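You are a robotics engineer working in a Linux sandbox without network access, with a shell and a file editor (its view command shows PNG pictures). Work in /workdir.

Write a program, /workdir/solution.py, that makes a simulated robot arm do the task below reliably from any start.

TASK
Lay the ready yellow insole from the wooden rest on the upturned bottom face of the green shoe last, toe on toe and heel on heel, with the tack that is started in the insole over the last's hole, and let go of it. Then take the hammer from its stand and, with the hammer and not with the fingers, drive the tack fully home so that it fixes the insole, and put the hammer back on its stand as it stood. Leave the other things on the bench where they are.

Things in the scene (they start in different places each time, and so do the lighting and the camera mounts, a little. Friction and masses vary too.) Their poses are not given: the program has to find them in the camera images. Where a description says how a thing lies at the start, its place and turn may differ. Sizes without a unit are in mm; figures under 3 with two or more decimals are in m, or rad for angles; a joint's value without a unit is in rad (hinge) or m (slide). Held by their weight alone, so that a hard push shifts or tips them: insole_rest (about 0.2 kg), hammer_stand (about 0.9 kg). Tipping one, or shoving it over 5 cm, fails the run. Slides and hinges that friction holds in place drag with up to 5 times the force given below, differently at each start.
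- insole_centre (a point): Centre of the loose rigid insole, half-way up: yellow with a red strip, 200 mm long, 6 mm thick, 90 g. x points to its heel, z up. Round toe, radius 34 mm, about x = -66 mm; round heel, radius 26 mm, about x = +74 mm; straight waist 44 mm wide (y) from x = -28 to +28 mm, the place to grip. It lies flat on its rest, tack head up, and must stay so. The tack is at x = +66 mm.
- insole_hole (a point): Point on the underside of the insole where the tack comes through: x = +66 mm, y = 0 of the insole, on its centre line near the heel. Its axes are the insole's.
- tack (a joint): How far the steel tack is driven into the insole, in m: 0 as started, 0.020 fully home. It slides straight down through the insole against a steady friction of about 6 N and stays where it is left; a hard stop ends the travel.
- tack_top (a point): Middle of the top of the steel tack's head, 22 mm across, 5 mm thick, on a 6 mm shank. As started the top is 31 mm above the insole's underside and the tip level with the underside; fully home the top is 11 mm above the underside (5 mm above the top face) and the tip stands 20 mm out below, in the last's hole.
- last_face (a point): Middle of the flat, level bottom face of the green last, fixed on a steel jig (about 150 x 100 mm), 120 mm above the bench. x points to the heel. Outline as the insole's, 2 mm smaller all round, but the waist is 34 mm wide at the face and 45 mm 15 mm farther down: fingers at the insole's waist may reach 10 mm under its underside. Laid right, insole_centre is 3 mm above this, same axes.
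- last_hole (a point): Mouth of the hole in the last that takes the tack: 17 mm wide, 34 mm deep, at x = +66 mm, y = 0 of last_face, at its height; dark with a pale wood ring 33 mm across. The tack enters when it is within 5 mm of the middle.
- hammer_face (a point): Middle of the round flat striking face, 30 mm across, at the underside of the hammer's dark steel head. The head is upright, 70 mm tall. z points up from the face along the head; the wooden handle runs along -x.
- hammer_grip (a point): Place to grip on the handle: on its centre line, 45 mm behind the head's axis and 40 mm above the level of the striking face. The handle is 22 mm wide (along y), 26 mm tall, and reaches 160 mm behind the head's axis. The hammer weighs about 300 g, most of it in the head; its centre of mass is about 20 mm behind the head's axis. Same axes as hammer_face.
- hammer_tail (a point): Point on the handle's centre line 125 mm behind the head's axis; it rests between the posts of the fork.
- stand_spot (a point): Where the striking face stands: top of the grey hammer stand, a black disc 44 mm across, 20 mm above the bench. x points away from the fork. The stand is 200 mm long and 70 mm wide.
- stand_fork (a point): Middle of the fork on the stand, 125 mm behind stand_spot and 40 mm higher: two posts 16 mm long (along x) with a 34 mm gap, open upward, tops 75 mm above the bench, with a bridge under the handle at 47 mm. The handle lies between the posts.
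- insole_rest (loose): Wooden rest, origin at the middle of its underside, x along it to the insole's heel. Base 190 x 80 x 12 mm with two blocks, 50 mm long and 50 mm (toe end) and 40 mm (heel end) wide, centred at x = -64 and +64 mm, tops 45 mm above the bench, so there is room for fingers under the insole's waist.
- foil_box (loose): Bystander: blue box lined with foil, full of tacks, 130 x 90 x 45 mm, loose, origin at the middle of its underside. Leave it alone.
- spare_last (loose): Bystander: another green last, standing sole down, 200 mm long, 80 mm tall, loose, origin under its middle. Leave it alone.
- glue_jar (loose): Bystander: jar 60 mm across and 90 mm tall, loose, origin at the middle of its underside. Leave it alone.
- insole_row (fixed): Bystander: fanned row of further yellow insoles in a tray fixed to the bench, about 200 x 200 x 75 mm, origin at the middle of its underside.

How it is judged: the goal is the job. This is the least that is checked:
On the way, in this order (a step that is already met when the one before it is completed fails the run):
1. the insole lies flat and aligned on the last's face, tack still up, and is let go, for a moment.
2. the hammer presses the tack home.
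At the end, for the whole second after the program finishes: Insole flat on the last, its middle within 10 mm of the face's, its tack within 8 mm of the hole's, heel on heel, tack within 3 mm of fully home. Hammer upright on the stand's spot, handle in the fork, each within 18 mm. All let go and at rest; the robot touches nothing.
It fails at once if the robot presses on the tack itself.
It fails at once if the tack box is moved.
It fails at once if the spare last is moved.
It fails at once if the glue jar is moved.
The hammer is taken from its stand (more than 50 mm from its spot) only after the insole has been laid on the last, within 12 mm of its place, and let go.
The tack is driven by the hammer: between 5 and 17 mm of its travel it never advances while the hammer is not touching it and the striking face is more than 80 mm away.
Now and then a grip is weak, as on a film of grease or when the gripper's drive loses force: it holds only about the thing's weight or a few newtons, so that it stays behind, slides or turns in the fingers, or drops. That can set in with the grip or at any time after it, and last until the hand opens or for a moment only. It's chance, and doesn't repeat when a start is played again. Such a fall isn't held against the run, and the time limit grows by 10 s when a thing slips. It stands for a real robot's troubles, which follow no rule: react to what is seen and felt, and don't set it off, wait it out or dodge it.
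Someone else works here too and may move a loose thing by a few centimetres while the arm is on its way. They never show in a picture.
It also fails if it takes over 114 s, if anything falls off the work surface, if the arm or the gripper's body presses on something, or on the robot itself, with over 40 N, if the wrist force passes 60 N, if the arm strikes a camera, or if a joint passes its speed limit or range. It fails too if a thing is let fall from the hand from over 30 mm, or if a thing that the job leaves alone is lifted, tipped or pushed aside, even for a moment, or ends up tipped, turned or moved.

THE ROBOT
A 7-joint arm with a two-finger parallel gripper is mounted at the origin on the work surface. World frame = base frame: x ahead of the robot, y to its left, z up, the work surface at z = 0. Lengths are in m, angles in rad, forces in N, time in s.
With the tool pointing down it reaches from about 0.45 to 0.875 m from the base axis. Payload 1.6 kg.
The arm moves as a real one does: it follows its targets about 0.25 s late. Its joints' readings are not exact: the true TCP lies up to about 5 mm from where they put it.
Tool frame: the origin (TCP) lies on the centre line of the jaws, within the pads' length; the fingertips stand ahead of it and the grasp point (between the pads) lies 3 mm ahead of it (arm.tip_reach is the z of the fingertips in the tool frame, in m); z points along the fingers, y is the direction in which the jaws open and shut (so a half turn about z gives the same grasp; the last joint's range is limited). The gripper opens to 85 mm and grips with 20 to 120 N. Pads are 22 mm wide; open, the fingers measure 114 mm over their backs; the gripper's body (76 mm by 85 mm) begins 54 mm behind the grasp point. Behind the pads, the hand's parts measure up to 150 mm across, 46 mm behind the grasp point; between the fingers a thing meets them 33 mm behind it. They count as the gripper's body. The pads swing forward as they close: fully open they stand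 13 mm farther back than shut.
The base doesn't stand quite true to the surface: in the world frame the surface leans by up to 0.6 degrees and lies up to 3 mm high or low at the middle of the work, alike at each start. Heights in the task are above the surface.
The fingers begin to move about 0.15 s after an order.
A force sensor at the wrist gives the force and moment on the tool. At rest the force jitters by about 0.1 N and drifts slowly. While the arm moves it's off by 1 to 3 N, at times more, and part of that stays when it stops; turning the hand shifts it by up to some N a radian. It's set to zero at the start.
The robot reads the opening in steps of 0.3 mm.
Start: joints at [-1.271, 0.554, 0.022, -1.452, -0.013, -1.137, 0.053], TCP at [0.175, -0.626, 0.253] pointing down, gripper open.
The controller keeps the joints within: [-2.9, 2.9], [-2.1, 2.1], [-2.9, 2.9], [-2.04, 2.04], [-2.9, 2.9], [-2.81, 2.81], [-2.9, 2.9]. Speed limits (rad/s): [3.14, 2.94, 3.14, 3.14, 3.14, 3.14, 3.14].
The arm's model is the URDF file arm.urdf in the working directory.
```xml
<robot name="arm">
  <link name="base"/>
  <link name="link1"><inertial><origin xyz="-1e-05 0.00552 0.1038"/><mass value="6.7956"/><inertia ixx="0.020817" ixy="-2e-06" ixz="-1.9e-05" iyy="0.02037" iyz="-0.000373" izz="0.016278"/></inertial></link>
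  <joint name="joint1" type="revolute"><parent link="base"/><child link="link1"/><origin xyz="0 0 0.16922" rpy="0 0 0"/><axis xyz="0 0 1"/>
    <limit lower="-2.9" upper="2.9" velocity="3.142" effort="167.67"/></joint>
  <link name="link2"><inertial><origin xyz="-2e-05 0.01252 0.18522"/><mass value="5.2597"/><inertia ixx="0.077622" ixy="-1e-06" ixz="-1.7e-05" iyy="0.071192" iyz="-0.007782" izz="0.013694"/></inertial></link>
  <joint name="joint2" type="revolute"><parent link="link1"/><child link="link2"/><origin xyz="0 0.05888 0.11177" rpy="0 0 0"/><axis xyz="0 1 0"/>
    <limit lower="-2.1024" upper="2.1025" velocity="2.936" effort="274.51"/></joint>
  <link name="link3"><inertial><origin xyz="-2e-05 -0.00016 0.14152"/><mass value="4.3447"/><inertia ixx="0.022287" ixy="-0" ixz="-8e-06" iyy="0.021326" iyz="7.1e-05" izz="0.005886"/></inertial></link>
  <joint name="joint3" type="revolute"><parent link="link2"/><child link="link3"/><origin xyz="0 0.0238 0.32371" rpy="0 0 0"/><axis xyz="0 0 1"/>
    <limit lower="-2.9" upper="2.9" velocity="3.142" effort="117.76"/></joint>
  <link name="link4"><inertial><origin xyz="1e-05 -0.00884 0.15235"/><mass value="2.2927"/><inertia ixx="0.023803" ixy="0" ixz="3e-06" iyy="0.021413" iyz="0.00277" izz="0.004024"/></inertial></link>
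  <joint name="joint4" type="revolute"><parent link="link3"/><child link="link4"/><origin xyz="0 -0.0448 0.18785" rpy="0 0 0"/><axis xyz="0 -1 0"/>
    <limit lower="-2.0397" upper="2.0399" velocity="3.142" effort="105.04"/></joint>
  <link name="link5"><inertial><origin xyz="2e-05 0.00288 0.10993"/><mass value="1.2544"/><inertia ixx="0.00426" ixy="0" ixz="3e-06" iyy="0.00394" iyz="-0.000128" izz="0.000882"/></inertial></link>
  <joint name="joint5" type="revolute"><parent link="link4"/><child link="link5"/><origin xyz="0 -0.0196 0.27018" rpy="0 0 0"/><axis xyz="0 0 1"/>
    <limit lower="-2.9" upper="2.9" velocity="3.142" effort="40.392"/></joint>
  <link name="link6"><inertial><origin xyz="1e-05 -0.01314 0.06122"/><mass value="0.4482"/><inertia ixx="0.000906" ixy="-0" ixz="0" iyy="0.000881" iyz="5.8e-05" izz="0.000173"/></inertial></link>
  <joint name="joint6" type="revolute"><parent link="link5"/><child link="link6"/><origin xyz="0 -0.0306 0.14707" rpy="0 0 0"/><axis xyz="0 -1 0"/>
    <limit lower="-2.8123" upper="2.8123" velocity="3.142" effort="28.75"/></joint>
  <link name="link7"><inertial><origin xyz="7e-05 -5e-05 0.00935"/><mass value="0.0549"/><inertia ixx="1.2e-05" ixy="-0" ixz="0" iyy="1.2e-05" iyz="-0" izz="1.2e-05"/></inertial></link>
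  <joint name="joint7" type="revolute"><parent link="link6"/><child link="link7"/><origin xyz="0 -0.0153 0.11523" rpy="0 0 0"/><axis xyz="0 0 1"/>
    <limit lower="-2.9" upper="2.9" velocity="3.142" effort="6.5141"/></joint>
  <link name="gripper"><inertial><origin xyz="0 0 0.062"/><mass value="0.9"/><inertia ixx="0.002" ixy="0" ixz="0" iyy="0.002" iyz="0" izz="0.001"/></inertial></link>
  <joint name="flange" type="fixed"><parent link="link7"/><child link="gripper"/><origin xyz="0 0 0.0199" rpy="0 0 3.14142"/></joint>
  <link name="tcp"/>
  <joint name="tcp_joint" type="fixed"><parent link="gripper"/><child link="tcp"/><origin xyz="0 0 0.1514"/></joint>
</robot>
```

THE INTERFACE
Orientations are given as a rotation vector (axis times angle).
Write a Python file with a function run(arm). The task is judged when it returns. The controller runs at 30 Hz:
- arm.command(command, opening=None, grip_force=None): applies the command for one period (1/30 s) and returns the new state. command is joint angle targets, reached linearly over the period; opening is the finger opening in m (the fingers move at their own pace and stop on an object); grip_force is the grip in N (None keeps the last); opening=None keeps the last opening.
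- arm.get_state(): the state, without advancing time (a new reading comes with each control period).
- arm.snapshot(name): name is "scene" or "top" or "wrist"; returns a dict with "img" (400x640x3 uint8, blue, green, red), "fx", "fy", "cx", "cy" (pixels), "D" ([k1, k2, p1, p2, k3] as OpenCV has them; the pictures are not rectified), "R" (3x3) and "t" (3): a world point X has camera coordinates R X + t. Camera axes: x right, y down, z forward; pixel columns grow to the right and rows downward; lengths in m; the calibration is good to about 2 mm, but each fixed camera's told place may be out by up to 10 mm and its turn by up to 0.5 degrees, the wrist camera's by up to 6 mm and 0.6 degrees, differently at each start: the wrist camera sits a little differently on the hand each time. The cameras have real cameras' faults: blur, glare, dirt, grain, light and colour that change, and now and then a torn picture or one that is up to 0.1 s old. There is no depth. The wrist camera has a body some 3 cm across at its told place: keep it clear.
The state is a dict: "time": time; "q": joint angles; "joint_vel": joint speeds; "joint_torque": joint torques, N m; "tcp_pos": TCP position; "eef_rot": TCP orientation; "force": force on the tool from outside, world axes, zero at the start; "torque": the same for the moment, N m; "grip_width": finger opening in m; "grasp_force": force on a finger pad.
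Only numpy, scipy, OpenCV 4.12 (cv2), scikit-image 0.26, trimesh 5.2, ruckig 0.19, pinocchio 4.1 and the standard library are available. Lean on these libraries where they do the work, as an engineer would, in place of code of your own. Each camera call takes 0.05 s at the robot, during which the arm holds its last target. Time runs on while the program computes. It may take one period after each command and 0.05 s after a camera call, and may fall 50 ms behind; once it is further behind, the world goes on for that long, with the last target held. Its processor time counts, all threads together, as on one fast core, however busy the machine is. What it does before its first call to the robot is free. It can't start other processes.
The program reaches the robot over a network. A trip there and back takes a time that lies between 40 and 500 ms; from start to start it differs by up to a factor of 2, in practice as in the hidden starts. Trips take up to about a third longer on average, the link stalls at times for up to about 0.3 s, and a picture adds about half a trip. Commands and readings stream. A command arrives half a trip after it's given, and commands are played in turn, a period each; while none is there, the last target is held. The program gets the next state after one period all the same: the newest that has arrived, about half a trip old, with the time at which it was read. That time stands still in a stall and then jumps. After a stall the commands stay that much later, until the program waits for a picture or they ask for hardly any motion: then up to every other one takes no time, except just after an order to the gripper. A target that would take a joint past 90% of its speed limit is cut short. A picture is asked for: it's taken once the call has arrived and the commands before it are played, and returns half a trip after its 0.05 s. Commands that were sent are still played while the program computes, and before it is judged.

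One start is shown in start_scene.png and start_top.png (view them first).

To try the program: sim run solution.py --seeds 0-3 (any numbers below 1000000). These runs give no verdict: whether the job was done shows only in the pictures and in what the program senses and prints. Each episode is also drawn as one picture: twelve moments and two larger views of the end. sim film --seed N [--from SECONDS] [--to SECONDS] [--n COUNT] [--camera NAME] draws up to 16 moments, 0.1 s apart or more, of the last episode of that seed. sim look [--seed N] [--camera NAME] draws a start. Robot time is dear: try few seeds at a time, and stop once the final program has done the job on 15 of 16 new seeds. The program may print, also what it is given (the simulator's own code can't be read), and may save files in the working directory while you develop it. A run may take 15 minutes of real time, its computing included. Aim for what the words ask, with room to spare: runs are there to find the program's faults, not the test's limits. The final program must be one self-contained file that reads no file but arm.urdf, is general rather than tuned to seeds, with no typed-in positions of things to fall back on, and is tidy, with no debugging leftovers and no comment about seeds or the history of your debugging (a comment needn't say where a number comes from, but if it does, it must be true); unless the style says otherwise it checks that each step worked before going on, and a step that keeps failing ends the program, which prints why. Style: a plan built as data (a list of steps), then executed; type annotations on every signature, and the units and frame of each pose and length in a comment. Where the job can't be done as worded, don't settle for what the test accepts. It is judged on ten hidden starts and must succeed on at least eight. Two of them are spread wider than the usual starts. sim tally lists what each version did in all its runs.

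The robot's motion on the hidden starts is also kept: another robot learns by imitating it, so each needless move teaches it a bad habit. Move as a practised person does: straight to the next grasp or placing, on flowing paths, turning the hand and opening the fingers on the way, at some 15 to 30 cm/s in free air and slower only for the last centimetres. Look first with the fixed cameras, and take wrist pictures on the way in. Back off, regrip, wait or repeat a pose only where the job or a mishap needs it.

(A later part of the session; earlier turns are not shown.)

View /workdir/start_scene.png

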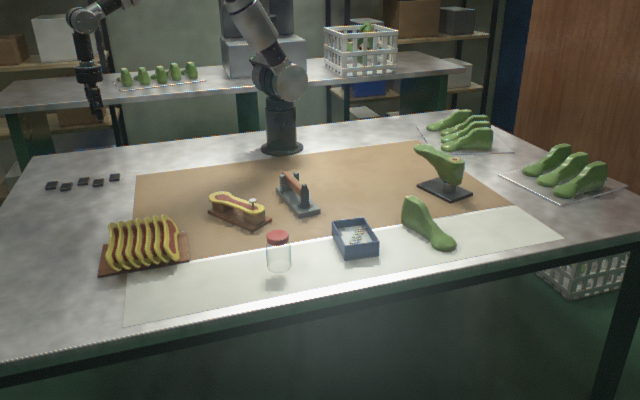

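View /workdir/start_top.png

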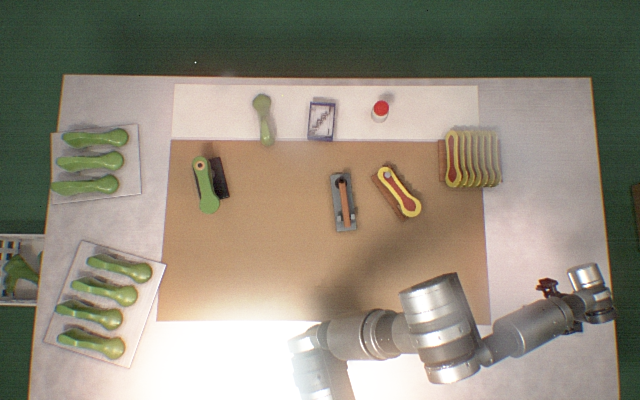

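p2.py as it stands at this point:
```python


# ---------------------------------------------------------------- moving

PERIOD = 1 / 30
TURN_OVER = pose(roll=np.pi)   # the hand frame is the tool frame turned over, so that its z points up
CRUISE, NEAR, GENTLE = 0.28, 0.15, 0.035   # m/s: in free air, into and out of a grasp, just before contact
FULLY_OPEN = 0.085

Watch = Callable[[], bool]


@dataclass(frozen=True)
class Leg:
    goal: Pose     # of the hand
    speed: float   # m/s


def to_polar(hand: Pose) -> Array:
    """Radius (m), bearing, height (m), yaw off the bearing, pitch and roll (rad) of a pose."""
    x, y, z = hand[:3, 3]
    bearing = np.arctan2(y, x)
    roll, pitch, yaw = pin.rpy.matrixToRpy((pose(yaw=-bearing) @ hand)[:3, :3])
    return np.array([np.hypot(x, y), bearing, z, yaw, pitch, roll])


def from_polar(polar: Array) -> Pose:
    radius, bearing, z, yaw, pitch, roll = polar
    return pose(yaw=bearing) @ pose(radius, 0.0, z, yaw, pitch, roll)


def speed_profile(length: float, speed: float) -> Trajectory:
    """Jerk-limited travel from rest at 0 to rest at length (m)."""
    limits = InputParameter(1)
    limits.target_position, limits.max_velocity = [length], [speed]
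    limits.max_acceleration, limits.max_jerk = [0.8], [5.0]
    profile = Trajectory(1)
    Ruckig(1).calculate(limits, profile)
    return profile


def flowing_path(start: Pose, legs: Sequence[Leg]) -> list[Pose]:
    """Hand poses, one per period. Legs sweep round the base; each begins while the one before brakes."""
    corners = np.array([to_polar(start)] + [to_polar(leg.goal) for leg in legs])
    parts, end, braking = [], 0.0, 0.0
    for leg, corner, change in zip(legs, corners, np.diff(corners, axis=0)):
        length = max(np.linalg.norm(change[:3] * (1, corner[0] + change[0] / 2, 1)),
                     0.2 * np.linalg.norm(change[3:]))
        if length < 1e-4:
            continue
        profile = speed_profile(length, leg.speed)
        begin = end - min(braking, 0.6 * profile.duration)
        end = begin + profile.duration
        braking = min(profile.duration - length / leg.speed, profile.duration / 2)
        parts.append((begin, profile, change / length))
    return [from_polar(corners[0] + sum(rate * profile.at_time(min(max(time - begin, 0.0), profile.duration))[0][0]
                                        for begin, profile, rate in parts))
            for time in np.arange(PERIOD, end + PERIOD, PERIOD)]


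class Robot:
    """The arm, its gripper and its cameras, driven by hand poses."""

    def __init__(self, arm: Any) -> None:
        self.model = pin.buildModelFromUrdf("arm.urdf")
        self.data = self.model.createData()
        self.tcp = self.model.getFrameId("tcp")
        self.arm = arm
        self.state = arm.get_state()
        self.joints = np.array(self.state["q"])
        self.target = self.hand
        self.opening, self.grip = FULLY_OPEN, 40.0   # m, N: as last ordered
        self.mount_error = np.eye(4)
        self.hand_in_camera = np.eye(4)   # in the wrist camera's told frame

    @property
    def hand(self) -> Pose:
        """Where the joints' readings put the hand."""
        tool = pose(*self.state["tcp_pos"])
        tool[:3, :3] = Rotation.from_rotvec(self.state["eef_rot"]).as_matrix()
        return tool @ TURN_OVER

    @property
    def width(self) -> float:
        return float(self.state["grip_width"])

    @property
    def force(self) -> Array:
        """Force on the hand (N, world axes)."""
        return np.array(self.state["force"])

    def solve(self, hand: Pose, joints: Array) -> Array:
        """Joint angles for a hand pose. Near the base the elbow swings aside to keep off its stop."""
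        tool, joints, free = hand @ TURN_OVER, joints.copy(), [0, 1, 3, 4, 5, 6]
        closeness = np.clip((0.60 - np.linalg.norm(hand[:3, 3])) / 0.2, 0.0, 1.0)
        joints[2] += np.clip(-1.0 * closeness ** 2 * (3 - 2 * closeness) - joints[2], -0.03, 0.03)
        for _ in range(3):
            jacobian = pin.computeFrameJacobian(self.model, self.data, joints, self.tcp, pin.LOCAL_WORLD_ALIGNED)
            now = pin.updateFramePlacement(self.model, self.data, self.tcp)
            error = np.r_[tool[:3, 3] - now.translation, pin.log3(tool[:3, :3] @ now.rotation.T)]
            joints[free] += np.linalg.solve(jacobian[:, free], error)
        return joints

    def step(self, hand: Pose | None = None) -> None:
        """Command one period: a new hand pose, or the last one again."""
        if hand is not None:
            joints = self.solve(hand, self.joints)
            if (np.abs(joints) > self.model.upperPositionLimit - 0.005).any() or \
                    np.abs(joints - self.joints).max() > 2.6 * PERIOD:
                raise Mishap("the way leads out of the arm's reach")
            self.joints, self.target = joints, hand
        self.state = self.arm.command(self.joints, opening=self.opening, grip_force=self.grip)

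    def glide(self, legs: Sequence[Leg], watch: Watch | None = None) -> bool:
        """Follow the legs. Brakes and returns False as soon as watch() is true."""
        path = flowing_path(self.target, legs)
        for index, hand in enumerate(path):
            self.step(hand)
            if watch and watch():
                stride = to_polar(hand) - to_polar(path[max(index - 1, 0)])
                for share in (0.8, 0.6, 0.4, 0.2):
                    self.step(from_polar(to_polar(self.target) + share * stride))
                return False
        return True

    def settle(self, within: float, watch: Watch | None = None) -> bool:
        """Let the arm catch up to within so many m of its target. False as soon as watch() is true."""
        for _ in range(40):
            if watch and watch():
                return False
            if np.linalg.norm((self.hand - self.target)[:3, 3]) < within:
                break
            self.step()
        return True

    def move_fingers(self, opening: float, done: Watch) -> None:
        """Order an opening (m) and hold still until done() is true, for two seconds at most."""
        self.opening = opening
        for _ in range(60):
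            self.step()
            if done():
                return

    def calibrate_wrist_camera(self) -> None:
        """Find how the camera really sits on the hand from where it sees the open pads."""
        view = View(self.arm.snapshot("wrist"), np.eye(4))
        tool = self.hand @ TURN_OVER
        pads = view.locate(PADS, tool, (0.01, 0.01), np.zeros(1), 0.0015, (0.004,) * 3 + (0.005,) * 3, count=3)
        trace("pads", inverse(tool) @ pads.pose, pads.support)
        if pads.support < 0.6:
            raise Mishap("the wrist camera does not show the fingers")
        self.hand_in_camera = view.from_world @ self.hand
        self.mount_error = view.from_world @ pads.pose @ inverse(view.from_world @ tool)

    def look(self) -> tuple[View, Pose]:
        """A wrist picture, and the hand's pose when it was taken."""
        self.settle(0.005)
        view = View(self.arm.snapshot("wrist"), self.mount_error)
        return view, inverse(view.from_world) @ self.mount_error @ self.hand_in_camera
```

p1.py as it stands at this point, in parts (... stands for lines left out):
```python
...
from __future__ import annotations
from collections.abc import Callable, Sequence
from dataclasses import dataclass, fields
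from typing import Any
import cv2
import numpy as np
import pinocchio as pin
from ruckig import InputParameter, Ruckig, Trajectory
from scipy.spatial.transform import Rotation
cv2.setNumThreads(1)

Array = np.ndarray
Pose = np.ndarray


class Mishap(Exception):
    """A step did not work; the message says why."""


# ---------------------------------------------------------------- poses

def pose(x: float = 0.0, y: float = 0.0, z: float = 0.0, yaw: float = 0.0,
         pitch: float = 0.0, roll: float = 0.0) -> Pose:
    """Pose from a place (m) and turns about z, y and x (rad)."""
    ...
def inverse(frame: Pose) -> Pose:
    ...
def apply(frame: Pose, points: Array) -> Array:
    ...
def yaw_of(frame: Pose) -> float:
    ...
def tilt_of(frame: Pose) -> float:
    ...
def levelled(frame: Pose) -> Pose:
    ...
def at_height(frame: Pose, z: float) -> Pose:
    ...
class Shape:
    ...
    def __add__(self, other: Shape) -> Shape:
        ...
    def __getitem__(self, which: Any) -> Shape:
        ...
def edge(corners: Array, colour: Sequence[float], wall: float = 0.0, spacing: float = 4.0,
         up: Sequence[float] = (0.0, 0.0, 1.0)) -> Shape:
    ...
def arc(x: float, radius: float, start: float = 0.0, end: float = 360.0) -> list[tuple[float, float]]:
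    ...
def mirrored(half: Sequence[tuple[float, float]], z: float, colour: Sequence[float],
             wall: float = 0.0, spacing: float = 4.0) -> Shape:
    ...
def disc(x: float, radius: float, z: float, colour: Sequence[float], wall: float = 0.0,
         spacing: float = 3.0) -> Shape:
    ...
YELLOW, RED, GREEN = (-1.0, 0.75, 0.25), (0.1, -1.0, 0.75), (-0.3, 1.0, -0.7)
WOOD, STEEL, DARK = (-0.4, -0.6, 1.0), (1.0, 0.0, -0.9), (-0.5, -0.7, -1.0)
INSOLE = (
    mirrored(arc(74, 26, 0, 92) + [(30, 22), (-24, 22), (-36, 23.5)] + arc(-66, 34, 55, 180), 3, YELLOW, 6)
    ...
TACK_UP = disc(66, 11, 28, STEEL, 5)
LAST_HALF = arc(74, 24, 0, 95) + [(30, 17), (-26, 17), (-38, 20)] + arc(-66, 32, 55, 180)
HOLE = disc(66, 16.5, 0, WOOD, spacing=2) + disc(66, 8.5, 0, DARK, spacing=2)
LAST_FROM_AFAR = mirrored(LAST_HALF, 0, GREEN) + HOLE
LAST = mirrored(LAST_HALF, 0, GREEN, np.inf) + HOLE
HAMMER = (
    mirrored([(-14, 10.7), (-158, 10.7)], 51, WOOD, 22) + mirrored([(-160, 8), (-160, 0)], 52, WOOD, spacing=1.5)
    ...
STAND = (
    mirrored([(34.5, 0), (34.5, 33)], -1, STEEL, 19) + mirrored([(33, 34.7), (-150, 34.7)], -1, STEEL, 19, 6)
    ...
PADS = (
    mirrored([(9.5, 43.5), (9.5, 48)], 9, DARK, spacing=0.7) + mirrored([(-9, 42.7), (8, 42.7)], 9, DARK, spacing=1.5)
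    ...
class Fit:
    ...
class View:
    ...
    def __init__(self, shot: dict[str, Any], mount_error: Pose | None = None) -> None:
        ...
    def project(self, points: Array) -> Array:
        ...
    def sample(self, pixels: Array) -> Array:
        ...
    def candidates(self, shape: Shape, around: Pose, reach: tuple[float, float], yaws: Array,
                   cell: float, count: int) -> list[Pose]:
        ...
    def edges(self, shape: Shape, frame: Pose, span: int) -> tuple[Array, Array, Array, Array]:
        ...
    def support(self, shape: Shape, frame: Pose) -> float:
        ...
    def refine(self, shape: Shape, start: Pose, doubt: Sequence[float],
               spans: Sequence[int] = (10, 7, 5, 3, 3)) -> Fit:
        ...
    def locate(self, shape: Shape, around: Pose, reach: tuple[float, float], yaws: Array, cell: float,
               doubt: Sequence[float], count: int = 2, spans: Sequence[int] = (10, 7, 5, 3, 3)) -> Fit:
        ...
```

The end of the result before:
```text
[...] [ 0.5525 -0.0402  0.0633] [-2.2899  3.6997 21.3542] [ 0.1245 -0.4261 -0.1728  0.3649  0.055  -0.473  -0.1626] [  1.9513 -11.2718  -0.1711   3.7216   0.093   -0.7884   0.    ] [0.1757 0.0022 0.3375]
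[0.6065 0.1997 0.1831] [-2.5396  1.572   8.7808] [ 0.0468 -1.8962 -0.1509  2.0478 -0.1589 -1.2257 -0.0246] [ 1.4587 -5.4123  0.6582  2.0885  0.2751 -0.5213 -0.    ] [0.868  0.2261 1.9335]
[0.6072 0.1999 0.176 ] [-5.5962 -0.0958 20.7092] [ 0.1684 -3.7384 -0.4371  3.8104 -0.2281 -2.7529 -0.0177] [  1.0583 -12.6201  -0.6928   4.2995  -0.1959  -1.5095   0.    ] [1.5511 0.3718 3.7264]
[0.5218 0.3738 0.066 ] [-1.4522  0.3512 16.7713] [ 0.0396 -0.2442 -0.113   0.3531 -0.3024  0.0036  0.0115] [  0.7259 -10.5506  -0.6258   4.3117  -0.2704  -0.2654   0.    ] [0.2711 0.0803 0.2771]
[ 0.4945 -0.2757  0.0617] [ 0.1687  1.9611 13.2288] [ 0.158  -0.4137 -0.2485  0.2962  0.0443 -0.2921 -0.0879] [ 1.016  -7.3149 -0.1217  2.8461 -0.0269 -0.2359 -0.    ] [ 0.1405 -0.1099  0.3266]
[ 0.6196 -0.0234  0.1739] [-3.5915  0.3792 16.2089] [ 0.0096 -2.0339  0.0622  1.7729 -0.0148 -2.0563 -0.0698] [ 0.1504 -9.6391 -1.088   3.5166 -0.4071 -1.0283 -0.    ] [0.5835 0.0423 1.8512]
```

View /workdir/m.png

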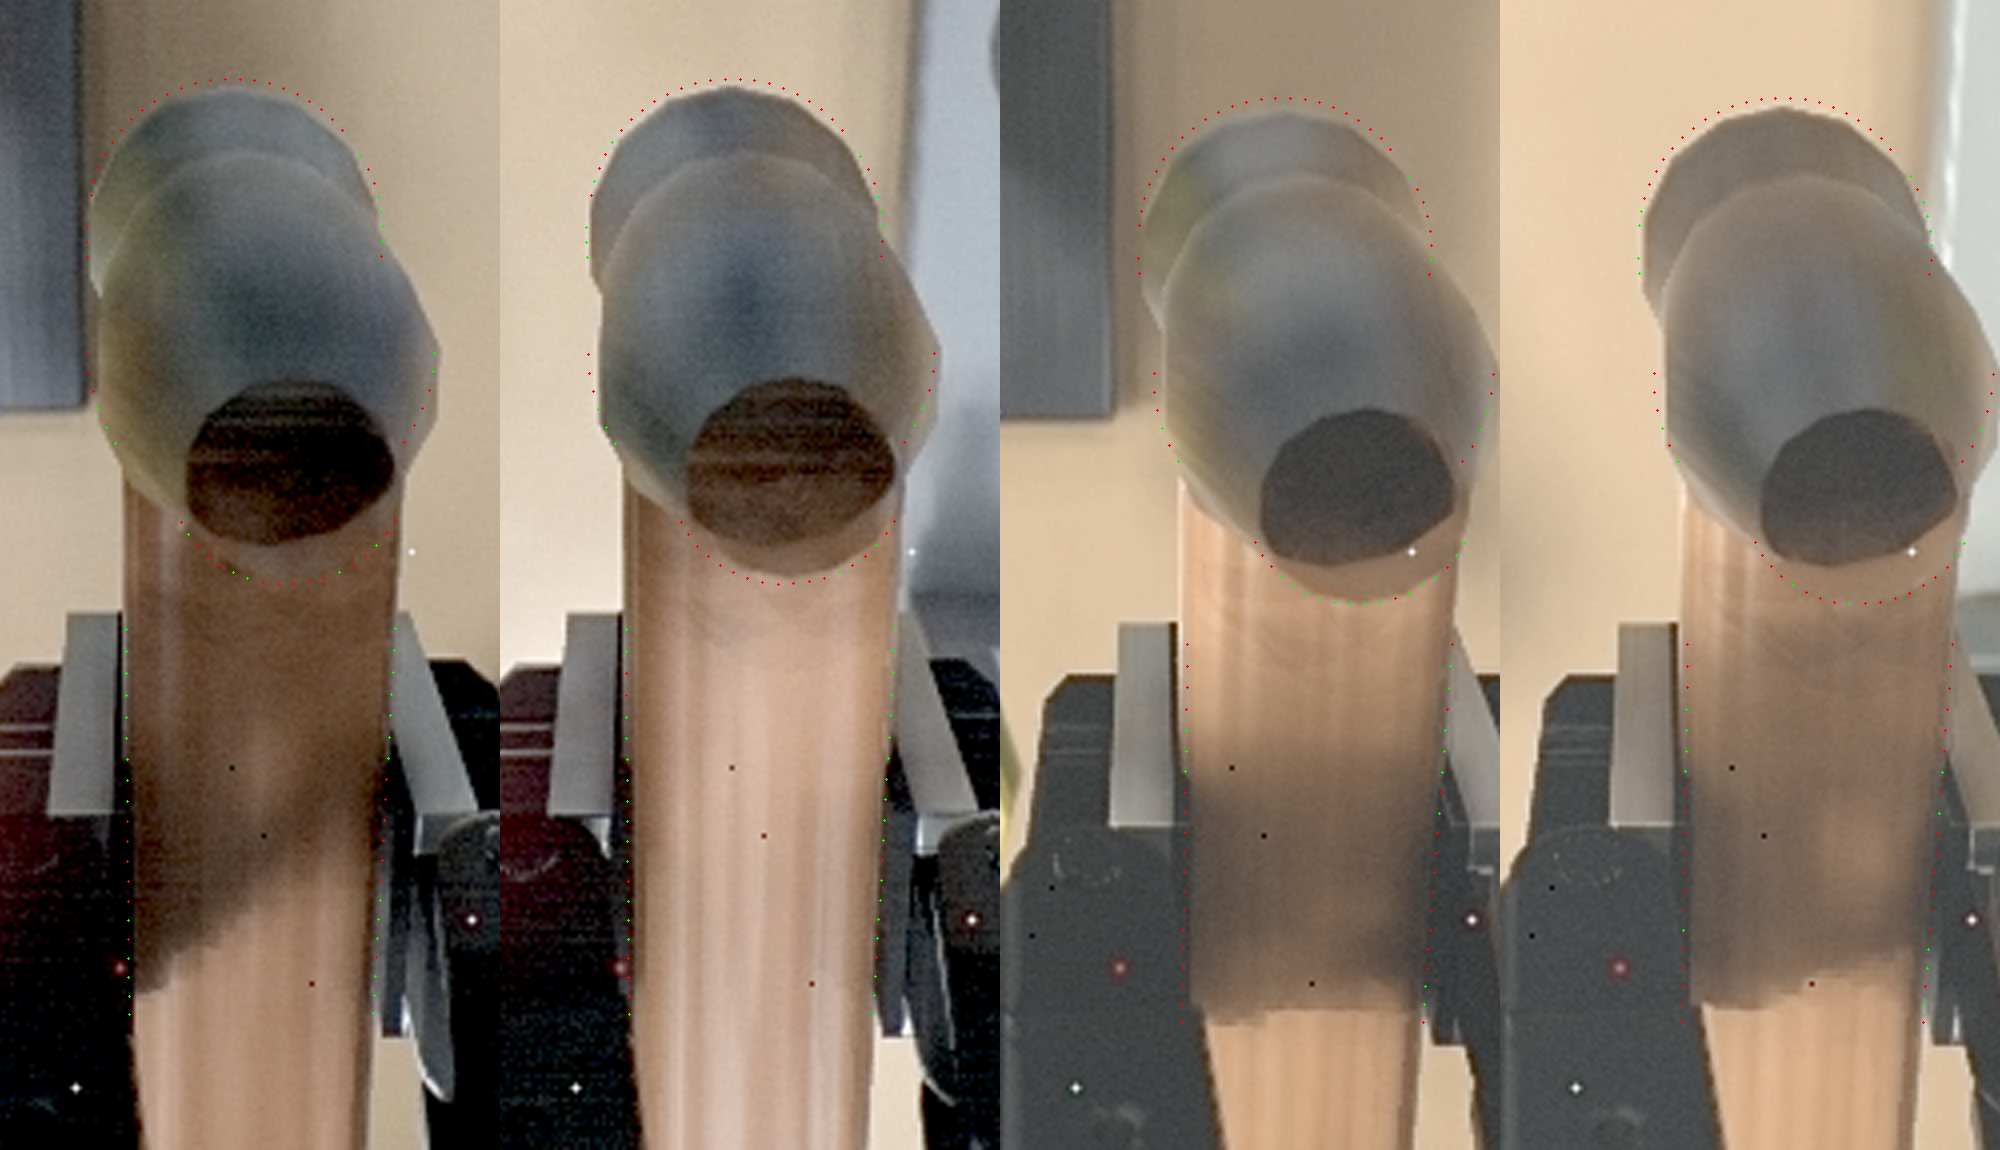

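```bash
cd /workdir; python - <<'E'
s=open('p1.py').read()
s=s.replace('''STAND = (''','''HAMMER_IN_HAND = (
    mirrored(arc(0, 14.4, 0, 95), 8, DARK, 8, 1.5) + mirrored(arc(0, 13, 85, 120), 46, DARK, spacing=1.5)
    + mirrored(arc(0, 7.5, 0, 100), 70, DARK, spacing=1) + mirrored([(-20, 10.8), (-60, 10.8)], 51, WOOD, spacing=3))
STAND = (''')
open('p1.py','w').write(s)
s=open('p2.py').read()
s=s.replace('''        trace("pads", inverse(tool) @ pads.pose, pads.support)\n''','')
open('p2.py','w').write(s)
E
cat > p3.py <<'E'


# ---------------------------------------------------------------- the job

# Heights (m) above the bench.
INSOLE_ON_REST, LAST_FACE, STAND_SPOT = 0.048, 0.120, 0.020
OVER_THE_BENCH, OVER_THE_LAST = 0.115, 0.168   # clear of all but the last; clear of the raised tack too

LAID = pose(z=0.003)                    # insole in the last's frame
TACK_FOOT = np.array([0.066, 0.0, -0.003])   # m, in the insole's frame
TACK_TOP = pose(0.066, 0.0, 0.028)      # as started, in the insole's frame
TACK_TRAVEL = 0.020                     # m
DEEP_GRASP = pose(z=0.0115)             # hand in the insole's frame: fingertips 5.5 mm under its underside
SHALLOW_GRASP = pose(z=0.0185)          # the same with no room below: fingertips 1.5 mm over its underside
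HAMMER_GRASP = pose(-0.045, 0.0, 0.043)   # hand in the hammer's frame
WAIST, HANDLE = 0.044, 0.022            # m across the grasps
FINGERS_HANG, HAMMER_HANGS = 0.022, 0.043   # m under the hand's origin

# How far a first guess may be out, along (m) and about (rad) the thing's x, y and z.
LEVEL = (0.01, 0.01, 0.006, 0.008, 0.008, 0.1)
ASKEW = (0.02, 0.02, 0.03, 0.3, 0.3, 0.2)
IN_PADS = (0.01, 0.003, 0.005, 0.02, 0.1, 0.02)
ANY_YAW, NEARBY_YAW = np.radians(np.arange(-180, 180, 8)), np.radians(np.arange(-28, 29, 4))


class Job:
    """The robot and what is known about the things; every pose is the latest estimate."""

    def __init__(self, robot: Robot) -> None:
        self.robot = robot
        self.insole = self.last = self.hammer = self.stand = np.eye(4)
        self.held = np.eye(4)   # the thing in the fingers, in the hand's frame
        self.insole_lost = self.hammer_lost = self.tack_home = False
        self.glance: tuple[View, Pose] | None = None   # a fresh picture that the next step may reuse


def distance(a: Pose, b: Pose) -> float:
    return float(np.linalg.norm((a - b)[:3, 3]))


def route(job: Job, goal: Pose, hang: float) -> list[Leg]:
    """Up, across and down to a hand pose, no higher than a load reaching hang m below the hand needs."""
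    start = job.robot.target
    across = np.array([from_polar(p)[:2, 3] for p in np.linspace(to_polar(start), to_polar(goal), 30)])
    by_the_last = np.linalg.norm(across - job.last[:2, 3], axis=1).min() < 0.17
    height = hang + (OVER_THE_LAST if by_the_last else OVER_THE_BENCH)
    if np.linalg.norm(across[0] - across[-1]) < 0.02:
        return [Leg(goal, CRUISE)]
    return [Leg(at_height(start, max(start[2, 3], height)), CRUISE),
            Leg(at_height(goal, max(goal[2, 3], height)), CRUISE), Leg(goal, CRUISE)]


def beside(job: Job, place: Pose, offset: float) -> Pose:
    """A hand pose offset m to the side the hand comes from, where its load does not hide the place."""
    return place @ pose(y=np.copysign(offset, (inverse(place) @ job.robot.target)[1, 3]))


def see(job: Job, find: Callable[[View], Fit], needed: float) -> tuple[Fit | None, View, Pose]:
    """Find a thing in a wrist picture, taking another if the first is poor. Also returns the hand's pose."""
    for _ in range(2):
        view, hand = job.robot.look()
        fit = find(view)
        if fit.support >= needed:
            return fit, view, hand
    return None, view, hand


def nearby(shape: Shape, guess: Pose) -> Callable[[View], Fit]:
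    """A search for a level thing within some centimetres of a guess."""
    return lambda view: view.locate(shape, guess, (0.07, 0.07), NEARBY_YAW, 0.0025, LEVEL)


def grasp(job: Job, hand: Pose, width: float, grip: float) -> None:
    """Come down on a thing width m across and close the fingers on it with grip N."""
    robot = job.robot
    robot.opening, robot.grip = width + 0.03, grip
    unloaded = robot.force

    def bumped() -> bool:
        return np.linalg.norm(robot.force - unloaded) > 12

    above = hand @ pose(z=0.04)
    if not (robot.glide([Leg(above, NEAR), Leg(hand, 0.10)], bumped) and robot.settle(0.004, bumped)):
        robot.glide([Leg(above, NEAR)])
        raise Mishap("the fingers met something on the way down")
    robot.move_fingers(0.0, lambda: robot.state["grasp_force"] > 0.5 * grip or robot.width < width + 0.0005)
    for _ in range(2):
        robot.step()
    if abs(robot.width - width) > 0.005:
        release(job, width + 0.03)
        raise Mishap("the fingers did not close on the place to grip")


def release(job: Job, opening: float) -> None:
    job.robot.move_fingers(opening, lambda: job.robot.width > opening - 0.02)


def carry(job: Job, legs: Sequence[Leg], width: float) -> bool:
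    """Move with a thing width m across in the fingers. False if it leaves them."""
    def empty() -> bool:
        return job.robot.width < width - 0.007

    return job.robot.glide(legs, empty) and job.robot.settle(0.005, empty)


def set_down(job: Job, hand: Pose, clearance: float, width: float) -> bool:
    """Carry a thing to clearance m above a hand pose, then lower it until it touches. False if it drops."""
    robot = job.robot
    hanging = robot.force[2]

    def touching() -> bool:
        return robot.force[2] - hanging > 2.5

    if not carry(job, [Leg(pose(z=clearance) @ hand, CRUISE), Leg(pose(z=0.008) @ hand, NEAR),
                       Leg(pose(z=-0.0003) @ hand, GENTLE)], width):
        return False
    robot.settle(0.001, touching)
    while not touching() and robot.target[2, 3] > hand[2, 3] - 0.006:
        robot.step(pose(z=-0.003 * PERIOD) @ robot.target)
    return True


def survey(job: Job) -> None:
    """Calibrate the wrist camera and find the three things in the top camera's picture."""
    job.robot.calibrate_wrist_camera()
    view = View(job.robot.arm.snapshot("top"))
    job.insole = from_afar(view, "insole", INSOLE + TACK_UP, INSOLE_ON_REST)
    job.last = from_afar(view, "last", LAST_FROM_AFAR, LAST_FACE)
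    job.hammer = job.stand = from_afar(view, "hammer", HAMMER + STAND, STAND_SPOT)


def from_afar(view: View, name: str, shape: Shape, height: float) -> Pose:
    """Search the whole bench in front of the robot for a level thing at a known height (m)."""
    fit = view.locate(shape, pose(0.53, 0.0, height), (0.35, 0.68), ANY_YAW, 0.004,
                      (0.01, 0.01, 0.002, 0.005, 0.005, 0.1), count=1, spans=(3, 2, 2))
    if fit.support < 0.6:
        raise Mishap(f"the top camera does not show the {name}")
    return levelled(fit.pose)


def look_around(job: Job, name: str, shape: Shape, guess: Pose, heights: Sequence[float]) -> Pose:
    """Rise over a fallen thing and search for it at any yaw and at several heights (m)."""
    job.robot.opening = FULLY_OPEN
    job.robot.glide(route(job, at_height(levelled(guess), 0.28), FINGERS_HANG))

    def anywhere(view: View) -> Fit:
        return max((view.locate(shape, at_height(levelled(guess), z), (0.15, 0.2), ANY_YAW, 0.004, ASKEW,
                                spans=(12, 10, 8, 6, 4, 3, 3)) for z in heights), key=lambda fit: fit.support)

    fit, _, _ = see(job, anywhere, 0.55)
    if fit is None:
        raise Mishap(f"the {name} is not to be seen lying right side up")
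    return fit.pose


def take_insole(job: Job) -> None:
    robot, shape = job.robot, INSOLE + TACK_UP
    if job.insole_lost:
        job.insole = look_around(job, "insole", shape, job.insole, (0.003, 0.03, 0.06, 0.09, 0.123))
    robot.glide(route(job, pose(z=0.087) @ levelled(job.insole), FINGERS_HANG))
    fit, view, _ = see(job, (lambda v: v.refine(shape, job.insole, ASKEW)) if job.insole_lost
                       else nearby(shape, job.insole), 0.6)
    if fit is None:
        job.insole_lost = True
        raise Mishap("the insole is not where it was")
    job.insole_lost = False
    flat = tilt_of(fit.pose) < 0.05
    job.insole = levelled(fit.pose) if flat else fit.pose
    hand_on_insole = DEEP_GRASP if flat and abs(job.insole[2, 3] - INSOLE_ON_REST) < 0.015 else SHALLOW_GRASP
    job.held = inverse(hand_on_insole)
    grasp(job, job.insole @ hand_on_insole, WAIST, 40.0)


def lose_insole(job: Job) -> Mishap:
    job.robot.opening = FULLY_OPEN
    here = job.robot.hand @ job.held
    if distance(here, job.insole) > 0.05:
        job.insole, job.insole_lost = here, True
    return Mishap("the insole slipped from the fingers")


def misfit(job: Job, insole: Pose) -> str | None:
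    """What is wrong with the way the insole lies on the last, if anything."""
    on_last = inverse(job.last) @ insole
    tack_off = np.linalg.norm((apply(on_last, TACK_FOOT) - TACK_FOOT)[:2])
    if tack_off > 0.003 or distance(on_last, LAID) > 0.006 or tilt_of(on_last) > 0.05:
        return f"the insole is off its place (tack {1000 * tack_off:.1f} mm from the hole's middle)"
    return None


def lay_insole(job: Job) -> None:
    robot, shape = job.robot, INSOLE + TACK_UP
    viewpoint = beside(job, job.last @ pose(-0.01, 0.0, 0.07), 0.09)
    if not carry(job, route(job, viewpoint, FINGERS_HANG), WAIST):
        raise lose_insole(job)
    last, view, hand = see(job, lambda v: v.locate(LAST, job.last, (0.045, 0.045), NEARBY_YAW[5:-5], 0.002, LEVEL), 0.5)
    if last is None:
        raise Mishap("the wrist camera does not show the last", "lay the insole")
    job.last = levelled(last.pose)
    held = max((view.locate(shape, hand @ job.held @ pose(pitch=pitch), (0.025, 0.004), np.zeros(1), 0.002, IN_PADS, 1)
                for pitch in (0.0, -0.15, 0.15, -0.35, 0.35)), key=lambda fit: fit.support)
    if held.support < 0.45:
        if robot.width < WAIST - 0.007:
            raise lose_insole(job)
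        raise Mishap("the wrist camera does not show the insole in the fingers", "lay the insole")
    job.held = inverse(hand) @ held.pose
    if not set_down(job, job.last @ LAID @ inverse(job.held), 0.035, WAIST):
        raise lose_insole(job)
    job.insole = job.last @ LAID
    release(job, WAIST + 0.03)
    laid, _, _ = see(job, lambda v: v.locate(shape, job.insole, (0.02, 0.02), NEARBY_YAW[4:-4], 0.002, LEVEL), 0.45)
    if laid is None:
        job.insole_lost = True
        raise Mishap("the insole is not on the last")
    job.insole = levelled(laid.pose)
    if fault := misfit(job, laid.pose):
        raise Mishap(fault)


def find_hammer(view: View, job: Job) -> Fit:
    """Find the hammer on its stand, and note where the stand is."""
    both = nearby(HAMMER + STAND, job.stand)(view)
    stand = view.refine(STAND, both.pose, LEVEL)
    if stand.support > 0.5:
        job.stand = levelled(stand.pose)
    return view.locate(HAMMER, job.stand, (0.025, 0.015), NEARBY_YAW[5:-5] / 2, 0.0015,
                       (0.005, 0.005, 0.001, 0.003, 0.003, 0.05), count=1)


def take_hammer(job: Job) -> None:
    robot = job.robot
    if job.hammer_lost:
        job.hammer = look_around(job, "hammer", HAMMER, job.hammer, (0.0, STAND_SPOT))
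    robot.glide(route(job, pose(z=0.08) @ levelled(job.hammer) @ HAMMER_GRASP, FINGERS_HANG))
    fit, _, _ = see(job, (lambda v: v.refine(HAMMER, job.hammer, ASKEW)) if job.hammer_lost
                    else (lambda v: find_hammer(v, job)), 0.5)
    if fit is None:
        job.hammer_lost = True
        raise Mishap("the hammer is not where it was")
    job.hammer_lost = False
    job.hammer = levelled(fit.pose) if tilt_of(fit.pose) < 0.05 else fit.pose
    job.held = inverse(HAMMER_GRASP)
    grasp(job, job.hammer @ HAMMER_GRASP, HANDLE, 120.0)


def lose_hammer(job: Job) -> Mishap:
    job.robot.opening = FULLY_OPEN
    here = job.robot.hand @ job.held
    if np.linalg.norm((here - job.hammer)[:2, 3]) > 0.03:
        job.hammer, job.hammer_lost = here, True
    return Mishap("the hammer slipped from the fingers", "take the hammer")


def hammer_sits_true(job: Job, view: View, hand: Pose) -> bool:
    """Check the hammer's seat in the fingers; if it has slid or turned, note how it sits now."""
    seat = hand @ inverse(HAMMER_GRASP)
    true = view.refine(HAMMER_IN_HAND, seat, (0.002, 0.001, 0.001, 0.005, 0.01, 0.005), (5, 4, 3))
    turned = max((view.refine(HAMMER_IN_HAND, hand @ pose(z=drop, pitch=pitch) @ inverse(HAMMER_GRASP), IN_PADS)
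                  for pitch in np.radians(np.arange(-24, 49, 8)) for drop in (0.0, -0.008)),
                 key=lambda fit: fit.support) if true.support < 0.6 else true
    moved = inverse(seat) @ turned.pose
    if turned.support < true.support + 0.15 or (tilt_of(moved) < 0.06 and np.linalg.norm(moved[:3, 3]) < 0.004):
        job.held = inverse(HAMMER_GRASP)
        return True
    job.held = inverse(hand) @ turned.pose
    return False


def see_tack(job: Job) -> tuple[Pose | None, float, View, Pose]:
    """The insole on the last, how far its tack is driven (m), the picture and the hand's pose."""
    fit, view, hand = see(job, nearby(INSOLE, job.last @ LAID), 0.45)
    if fit is None:
        return None, 0.0, view, hand
    heads = [view.refine(TACK_UP, fit.pose @ pose(z=-depth), (2e-4, 2e-4, 0.01, 1e-3, 1e-3, 1e-3), (6, 4, 3))
             for depth in np.linspace(0.0, TACK_TRAVEL, 5)]
    head = max(heads, key=lambda candidate: candidate.support)
    return fit.pose, -(inverse(fit.pose) @ head.pose)[2, 3], view, hand


def press(job: Job, touch: Pose, home: float) -> bool:
    """From the hand pose at which the face touches the tack, push down to its stop, near hand height home (m).

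    The arm answers late, so the feed slows as the force leaves less room under the wrist's limit.
    Returns whether the stop was felt.
    """
    robot = job.robot
    hanging, drag, clock = robot.force[2], [], robot.state["time"]
    if not carry(job, [Leg(pose(z=0.022) @ touch, CRUISE), Leg(pose(z=0.002) @ touch, 0.06)], HANDLE):
        raise lose_hammer(job)
    while True:
        push, height = robot.force[2] - hanging, robot.hand[2, 3]
        if home + 0.003 < height < touch[2, 3] - 0.002:
            drag.append(push)
        friction = float(np.median(drag)) if drag else 0.0
        if push > 40 or (drag and height < home + 0.003 and push > friction + 7):
            return True
        if robot.target[2, 3] < home - 0.004 - friction / 5000:
            return False
        feed = 0.015 if robot.target[2, 3] > home + 0.001 and push < 34 else (48 - push) / 8500   # m/s
        stalled, clock = robot.state["time"] == clock, robot.state["time"]
        robot.step(None if stalled else pose(z=-feed * PERIOD) @ robot.target)


def drive_tack(job: Job) -> None:
    if job.tack_home:
        return
    robot = job.robot
    over_tack = job.last @ LAID @ TACK_TOP @ HAMMER_GRASP @ pose(-0.01, 0.0, 0.025)
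    if not carry(job, route(job, beside(job, over_tack, 0.07), HAMMER_HANGS), HANDLE):
        raise lose_hammer(job)
    insole, depth, view, hand = see_tack(job)
    if not hammer_sits_true(job, view, hand):
        put_hammer_on_stand(job)
        raise Mishap("the hammer had turned in the fingers")
    fault = "the insole is not on the last" if insole is None else None if depth > 0.003 else misfit(job, insole)
    if fault:
        job.insole, job.insole_lost = (job.insole, True) if insole is None else (levelled(insole), False)
        put_hammer_on_stand(job)
        raise Mishap(fault, "take the insole")
    started = levelled(insole) @ TACK_TOP @ HAMMER_GRASP
    stop_felt = press(job, pose(z=-max(depth, 0.0)) @ started, started[2, 3] - TACK_TRAVEL)
    towards_stand = np.copysign(0.06, (inverse(over_tack) @ job.stand)[1, 3])
    if not carry(job, [Leg(at_height(robot.target, over_tack[2, 3]), NEAR),
                       Leg(over_tack @ pose(y=towards_stand), CRUISE)], HANDLE):
        raise lose_hammer(job)
    insole, depth, view, hand = see_tack(job)
    print(f"tack seen {1000 * depth:.1f} mm in, stop {'felt' if stop_felt else 'not felt'}")
    if insole is None or depth < TACK_TRAVEL - (0.003 if stop_felt else 0.001):
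        raise Mishap("the tack is not home", "drive the tack")
    job.tack_home, job.glance = True, (view, hand)


def put_hammer_on_stand(job: Job) -> None:
    robot, stand = job.robot, None
    if job.glance and distance(at_height(job.stand @ HAMMER_GRASP, robot.target[2, 3]), robot.target) < 0.14:
        view, hand = job.glance
        stand = nearby(STAND, job.stand)(view)
    job.glance = None
    if stand is None or stand.support < 0.55:
        legs = route(job, beside(job, at_height(job.stand @ HAMMER_GRASP, HAMMER_HANGS + OVER_THE_BENCH + 0.01), 0.085),
                     HAMMER_HANGS)
        by_the_last = np.linalg.norm((legs[-1].goal - job.last)[:2, 3]) < 0.17
        if not carry(job, legs[:2] if by_the_last else legs, HANDLE):
            raise lose_hammer(job)
        stand, view, hand = see(job, nearby(STAND, job.stand), 0.4)
    if stand is None:
        raise Mishap("the wrist camera does not show the stand", "return the hammer")
    job.hammer = job.stand = levelled(stand.pose)
    hammer_sits_true(job, view, hand)
    goal = job.stand @ inverse(job.held)
    if not set_down(job, goal, max(0.075, robot.target[2, 3] - goal[2, 3] - 0.03), HANDLE):
        raise lose_hammer(job)
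    release(job, HANDLE + 0.035)


def withdraw(job: Job) -> None:
    """Lift the hand clear and check from there that the hammer stands as it stood."""
    job.robot.glide([Leg(pose(z=0.08) @ job.stand @ HAMMER_GRASP, NEAR)])
    fit, _, _ = see(job, lambda view: find_hammer(view, job), 0.5)
    if fit is None:
        job.hammer_lost = True
        raise Mishap("the hammer is not on its stand")
    job.hammer = levelled(fit.pose)
    if distance(job.hammer, job.stand) > 0.008:
        raise Mishap("the hammer stands beside its spot")


@dataclass(frozen=True)
class Step:
    name: str
    action: Callable[[Job], None]
    fallback: str   # the step to go on from after a mishap, unless the mishap names another


PLAN = [
    Step("survey the bench", survey, "survey the bench"),
    Step("take the insole", take_insole, "take the insole"),
    Step("lay the insole", lay_insole, "take the insole"),
    Step("take the hammer", take_hammer, "take the hammer"),
    Step("drive the tack", drive_tack, "take the hammer"),
    Step("return the hammer", put_hammer_on_stand, "take the hammer"),
    Step("withdraw", withdraw, "take the hammer"),
]
TRIES = 4   # failures of one step that end the program


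def run(arm: Any) -> None:
    job = Job(Robot(arm))
    names = [step.name for step in PLAN]
    failures = dict.fromkeys(names, 0)
    index = 0
    while index < len(PLAN):
        step = PLAN[index]
        try:
            step.action(job)
            index += 1
        except Mishap as mishap:
            failures[step.name] += 1
            print(f"{job.robot.state['time']:.1f} s, {step.name}: {mishap}")
            if failures[step.name] == TRIES:
                print(f"giving up: '{step.name}' failed {TRIES} times")
                return
            index = names.index(mishap.resume or step.fallback)
    print("done: the insole is tacked on the last and the hammer is back on its stand")
E
python - <<'E'
s=open('/workdir/p1.py').read()
s=s.replace('''    """A step did not work; the message says why."""
''','''    """A step did not work. The message says why; resume may name the step to go on from."""

    def __init__(self, why: str, resume: str | None = None) -> None:
        super().__init__(why)
        self.resume = resume
''')
open('/workdir/p1.py','w').write(s)
E
cat >> rec.py <<'E'
def _fm(T): return ' '.join(f'{x:.1f}' for x in np.r_[T[:3,3]*1000,np.degrees(pin.rpy.matrixToRpy(T[:3,:3]))])
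_see=see
def see(job,find,needed):
    import sys
    r=_see(job,find,needed);print(f"  . {job.robot.state['time']:.1f} {sys._getframe(1).f_code.co_name}",(_fm(r[0].pose),round(r[0].support,2)) if r[0] else None);return r
_sd=set_down
def set_down(job,hand,c,w):
    r=_sd(job,hand,c,w);print('  . down',_fm(inverse(hand)@job.robot.hand),'held',_fm(job.held));return r
_fa=from_afar
def from_afar(*a):
    r=_fa(*a);print('  . afar',a[1],_fm(r));return r
_mf=misfit
def misfit(job,I):
    print('  . on last',_fm(inverse(job.last)@I));return _mf(job,I)
_pr=press
def press(job,t,home):
    r=_pr(job,t,home);print(f'  . press end {1000*(job.robot.hand[2,3]-home):.1f} cmd {1000*(job.robot.target[2,3]-home):.1f} F {job.robot.force[2]:.1f}');return r
E
cat > mk.sh <<'E'
cat p1.py p2.py p3.py > solution.py; cat solution.py rec.py > dev.py
E
sh mk.sh; sim run dev.py --seeds 3-6
```

```text
seed 3: ran (68.91 s, 1.23 s of it while the program computed)
  peaks (forces smoothed over 0.04 s; joint_speed as a share of its limit): {'wrist_N': 24.12, 'joint_speed': 0.22}
  printed:
      . afar insole 475.7 -218.7 47.9 0.0 0.0 -5.5
      . afar last 542.8 338.2 120.3 0.0 -0.0 4.6
      . afar hammer 638.4 57.1 19.8 0.0 0.0 -9.4
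      . 3.6 take_insole ('475.1 -211.1 48.9 0.0 -0.4 -5.7', 0.85)
    6.8 s, lay the insole: the insole slipped from the fingers
      . 8.0 look_around ('473.4 -211.4 49.8 0.3 -0.7 -5.2', 0.94)
      . 9.9 take_insole ('474.1 -210.9 49.3 0.4 -0.8 -5.2', 0.87)
    13.4 s, lay the insole: the insole slipped from the fingers
      . 14.7 look_around ('473.8 -206.4 50.1 0.3 -0.9 -4.3', 0.92)
      . 16.5 take_insole ('474.5 -206.0 49.1 0.8 -0.6 -4.3', 0.83)
      . 21.9 lay_insole ('543.1 343.8 124.6 0.0 0.2 3.7', 0.85)
      . down 0.2 -0.1 1.2 0.0 -0.0 -0.0 held 0.4 0.1 -12.9 1.4 -0.3 0.0
      . 24.4 lay_insole ('543.7 344.1 128.5 0.1 0.2 3.7', 0.76)
      . on last 0.6 0.3 3.9 0.1 0.2 0.0
      . 27.2 take_hammer ('642.3 63.1 23.0 -0.0 0.0 -9.5', 0.69)
      . 31.6 see_tack ('543.3 344.4 127.4 0.0 0.1 3.6', 0.64)
      . 33.6 put_hammer_on_stand ('638.8 62.6 20.4 0.3 -0.3 -8.4', 0.68)
      . down 0.1 0.0 -0.4 0.0 -0.0 0.0 held 42.7 0.0 -46.8 0.0 -1.0 -0.8
    36.9 s, drive the tack: the hammer had turned in the fingers
      . 38.1 take_hammer ('642.0 62.0 22.9 0.0 0.0 -7.7', 0.64)
      . 42.6 see_tack ('543.2 344.4 127.5 0.0 0.1 3.7', 0.65)
      . 44.5 put_hammer_on_stand ('638.7 62.5 20.2 0.2 -0.4 -8.3', 0.69)
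      . down 0.1 0.5 3.1 0.0 0.0 0.0 held 45.0 0.0 -43.0 0.0 -0.0 0.0
    47.1 s, drive the tack: the hammer had turned in the fingers
      . 48.3 take_hammer ('639.6 62.8 22.5 0.0 0.0 -8.4', 0.71)
      . 52.7 see_tack ('543.2 344.4 127.5 -0.0 0.2 3.7', 0.65)
      . 54.7 put_hammer_on_stand ('638.7 62.2 19.2 0.3 -0.5 -8.2', 0.72)
      . down 0.1 -0.1 3.8 -0.0 0.0 0.0 held 45.0 0.0 -43.0 0.0 -0.0 0.0
    57.3 s, drive the tack: the hammer had turned in the fingers
      . 58.4 take_hammer ('640.8 62.2 22.5 0.0 0.0 -8.3', 0.7)
      . 62.9 see_tack ('543.2 344.3 127.7 0.0 0.2 3.7', 0.68)
      . 64.8 put_hammer_on_stand ('638.7 62.4 20.2 0.2 -0.4 -8.2', 0.67)
      . down 0.1 0.4 2.9 -0.0 0.0 0.0 held 45.0 0.0 -43.0 0.0 -0.0 0.0
    67.4 s, drive the tack: the hammer had turned in the fingers
    giving up: 'drive the tack' failed 4 times
    rec 20764808
seed 4: ran (59.31 s, 0.84 s of it while the program computed)
  peaks (forces smoothed over 0.04 s; joint_speed as a share of its limit): {'wrist_N': 59.81, 'joint_speed': 0.3}
  printed:
      . afar insole 462.0 316.1 47.7 0.0 -0.0 7.3
      . afar last 479.1 -66.3 119.9 0.0 0.0 -20.0
      . afar hammer 534.2 -292.1 19.9 0.0 0.0 -11.3
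      . 6.4 take_insole ('469.2 314.6 53.2 -0.1 -0.2 8.4', 0.84)
      . 11.3 lay_insole ('488.4 -69.7 120.0 0.1 0.2 -18.9', 0.79)
      . down -0.0 0.0 1.9 -0.0 0.0 -0.0 held 0.3 0.0 -11.8 -1.0 0.9 -0.1
      . 13.8 lay_insole ('488.4 -69.9 123.8 -0.4 0.4 -18.6', 0.68)
      . on last 0.0 -0.2 3.8 -0.4 0.4 0.3
      . 16.5 take_hammer ('547.9 -297.7 18.8 0.0 0.0 -10.7', 0.88)
      . 20.9 see_tack ('487.5 -69.9 124.3 0.1 0.1 -18.9', 0.69)
      . 22.6 put_hammer_on_stand ('544.9 -296.8 15.8 0.3 0.0 -11.1', 0.66)
      . down 0.2 -0.1 3.4 -0.0 0.0 0.0 held 45.0 0.0 -43.0 0.0 -0.0 0.0
    25.6 s, drive the tack: the hammer had turned in the fingers
      . 26.8 take_hammer ('555.8 -299.4 17.8 0.0 -0.0 -10.9', 0.72)
      . 31.2 see_tack ('487.4 -70.1 124.8 0.1 0.2 -18.9', 0.72)
      . 32.9 put_hammer_on_stand ('545.1 -296.5 17.5 0.4 0.0 -11.3', 0.62)
      . down 4.6 -2.2 4.9 -0.2 -0.5 0.0 held 32.3 -0.1 -47.8 -2.2 15.8 0.3
    36.9 s, drive the tack: the hammer had turned in the fingers
      . 38.4 take_hammer ('556.3 -301.9 18.2 -0.0 -0.0 -11.0', 0.69)
      . 42.8 see_tack ('487.4 -69.9 124.4 0.0 0.2 -18.9', 0.72)
      . 44.4 put_hammer_on_stand ('545.2 -296.4 17.8 0.2 -0.0 -11.3', 0.69)
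      . down 1.8 -1.8 3.5 -0.1 -0.1 -0.0 held 22.1 -0.6 -57.4 0.4 14.0 -0.5
    47.4 s, drive the tack: the hammer had turned in the fingers
      . 48.6 take_hammer ('558.5 -296.8 19.5 -0.0 0.0 -9.3', 0.69)
      . 53.1 see_tack ('487.5 -69.9 124.5 0.0 0.2 -18.9', 0.69)
      . 54.8 put_hammer_on_stand ('544.8 -296.8 16.0 0.3 0.1 -11.3', 0.63)
      . down 3.3 -1.0 2.9 -0.1 -0.3 0.1 held 19.3 -0.5 -62.3 -0.3 18.4 1.2
    57.8 s, drive the tack: the hammer had turned in the fingers
    giving up: 'drive the tack' failed 4 times
    rec 20746221
seed 5: ran (65.16 s, 0.88 s of it while the program computed)
  peaks (forces smoothed over 0.04 s; joint_speed as a share of its limit): {'wrist_N': 58.08, 'joint_speed': 0.51}
  printed:
      . afar insole 608.1 6.8 47.9 0.0 0.0 -9.6
      . afar last 427.2 -292.6 119.9 0.0 0.0 -11.5
      . afar hammer 560.8 239.9 19.9 0.0 0.0 -24.8
      . 4.9 take_insole ('610.3 5.1 50.5 0.0 -0.3 -9.1', 0.87)
      . 9.3 lay_insole ('430.6 -296.6 118.3 0.1 0.3 -10.0', 0.77)
      . down 0.3 0.2 1.8 0.0 0.0 0.0 held 0.4 0.0 -12.4 -0.6 1.2 -0.1
      . 11.5 lay_insole ('430.7 -296.7 122.7 -0.1 0.2 -9.7', 0.73)
      . on last 0.2 -0.1 4.5 -0.1 0.2 0.2
      . 15.4 take_hammer ('575.0 233.5 24.0 0.1 0.0 -24.3', 0.67)
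      . 20.7 see_tack ('430.7 -297.0 122.8 0.1 0.2 -9.7', 0.62)
      . 23.6 put_hammer_on_stand ('561.5 239.5 23.2 -0.3 -0.1 -24.1', 0.62)
      . down 4.6 3.8 5.1 0.4 -0.5 -0.1 held 29.1 -0.4 -51.8 -2.7 15.9 0.0
    27.1 s, drive the tack: the hammer had turned in the fingers
      . 28.3 take_hammer ('576.0 236.7 23.5 0.1 0.0 -23.8', 0.66)
      . 33.7 see_tack ('430.7 -296.9 122.8 0.1 0.2 -9.7', 0.59)
      . 36.5 put_hammer_on_stand ('561.5 239.5 23.7 -0.0 -0.1 -24.9', 0.47)
      . down 2.1 1.5 3.7 0.2 -0.1 -0.0 held 17.9 -0.4 -54.1 -0.5 19.7 0.3
    39.2 s, drive the tack: the hammer had turned in the fingers
      . 40.4 take_hammer ('574.8 233.5 23.5 0.0 0.0 -25.7', 0.59)
      . 45.8 see_tack ('430.7 -296.9 122.9 0.1 0.1 -9.7', 0.58)
      . 48.7 put_hammer_on_stand ('561.5 239.5 23.7 0.0 0.0 -25.2', 0.52)
      . down -0.4 0.6 1.5 0.1 -0.1 0.1 held 51.9 -1.3 -32.4 -1.3 -25.2 2.3
    51.3 s, drive the tack: the hammer had turned in the fingers
      . 52.4 take_hammer ('573.3 233.7 23.2 0.0 0.0 -25.8', 0.52)
      . 58.3 see_tack ('430.7 -297.0 122.6 0.0 0.1 -9.7', 0.58)
      . on last 0.2 -0.5 4.4 0.0 0.1 0.2
      . press end -1.9 cmd -4.1 F -2.9
      . 63.5 see_tack ('430.5 -297.1 122.4 0.1 0.2 -9.8', 0.61)
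    tack seen 1.8 mm in, stop not felt
    63.5 s, drive the tack: the tack is not home
    giving up: 'drive the tack' failed 4 times
    rec 20754662
seed 6: ran (52.45 s, 0.47 s of it while the program computed)
  peaks (forces smoothed over 0.04 s; joint_speed as a share of its limit): {'wrist_N': 36.66, 'joint_speed': 0.22}
  printed:
      . afar insole 494.0 78.1 48.1 0.0 0.0 -19.1
      . afar last 483.2 -307.7 120.1 0.0 0.0 -6.3
      . afar hammer 568.8 379.9 19.8 0.0 -0.0 4.6
      . 5.3 take_insole ('497.5 82.3 50.8 -0.0 -0.0 -19.1', 0.85)
      . 10.2 lay_insole ('483.9 -304.5 118.3 0.2 0.3 -6.0', 0.75)
      . down 0.6 0.7 1.8 0.0 0.0 0.1 held 0.2 0.0 -12.5 -0.8 1.2 -0.0
      . 12.8 lay_insole ('484.6 -304.5 122.7 -0.1 0.3 -5.9', 0.74)
      . on last 0.7 0.0 4.4 -0.1 0.3 0.1
      . 17.3 take_hammer ('576.6 381.8 25.0 0.0 0.0 4.7', 0.92)
      . 23.6 see_tack ('483.5 -306.4 118.9 0.2 0.3 -6.3', 0.53)
      . 27.2 put_hammer_on_stand ('573.2 382.8 23.1 0.1 -0.0 5.4', 0.66)
      . down 0.2 0.1 2.4 0.0 -0.0 0.0 held 45.0 0.0 -43.0 0.0 -0.0 0.0
    29.9 s, drive the tack: the hammer had turned in the fingers
      . 31.1 take_hammer ('574.0 383.1 25.3 0.1 0.0 5.3', 0.92)
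      . 37.4 see_tack ('483.5 -306.5 118.6 0.1 0.2 -6.4', 0.55)
      . on last -0.1 -2.1 0.2 0.1 0.2 -0.4
      . press end 3.0 cmd -3.4 F 31.4
      . 43.0 see_tack ('484.7 -305.8 119.9 0.1 0.1 -6.5', 0.57)
    tack seen 22.9 mm in, stop felt
      . 46.7 put_hammer_on_stand ('573.3 382.8 23.3 0.1 -0.2 5.4', 0.66)
      . down 0.2 -0.2 2.4 -0.0 -0.0 -0.0 held 45.0 0.0 -43.0 0.0 -0.0 0.0
      . 50.6 withdraw ('574.0 382.9 25.3 0.0 0.0 5.5', 0.86)
    done: the insole is tacked on the last and the hammer is back on its stand
    rec 20739038
seed 3 drawn, picture: /workdir/pics/film_19_3.png
seed 4 drawn, picture: /workdir/pics/film_19_4.png
seed 5 drawn, picture: /workdir/pics/film_19_5.png
seed 6 drawn, picture: /workdir/pics/film_19_6.png
4 run
```

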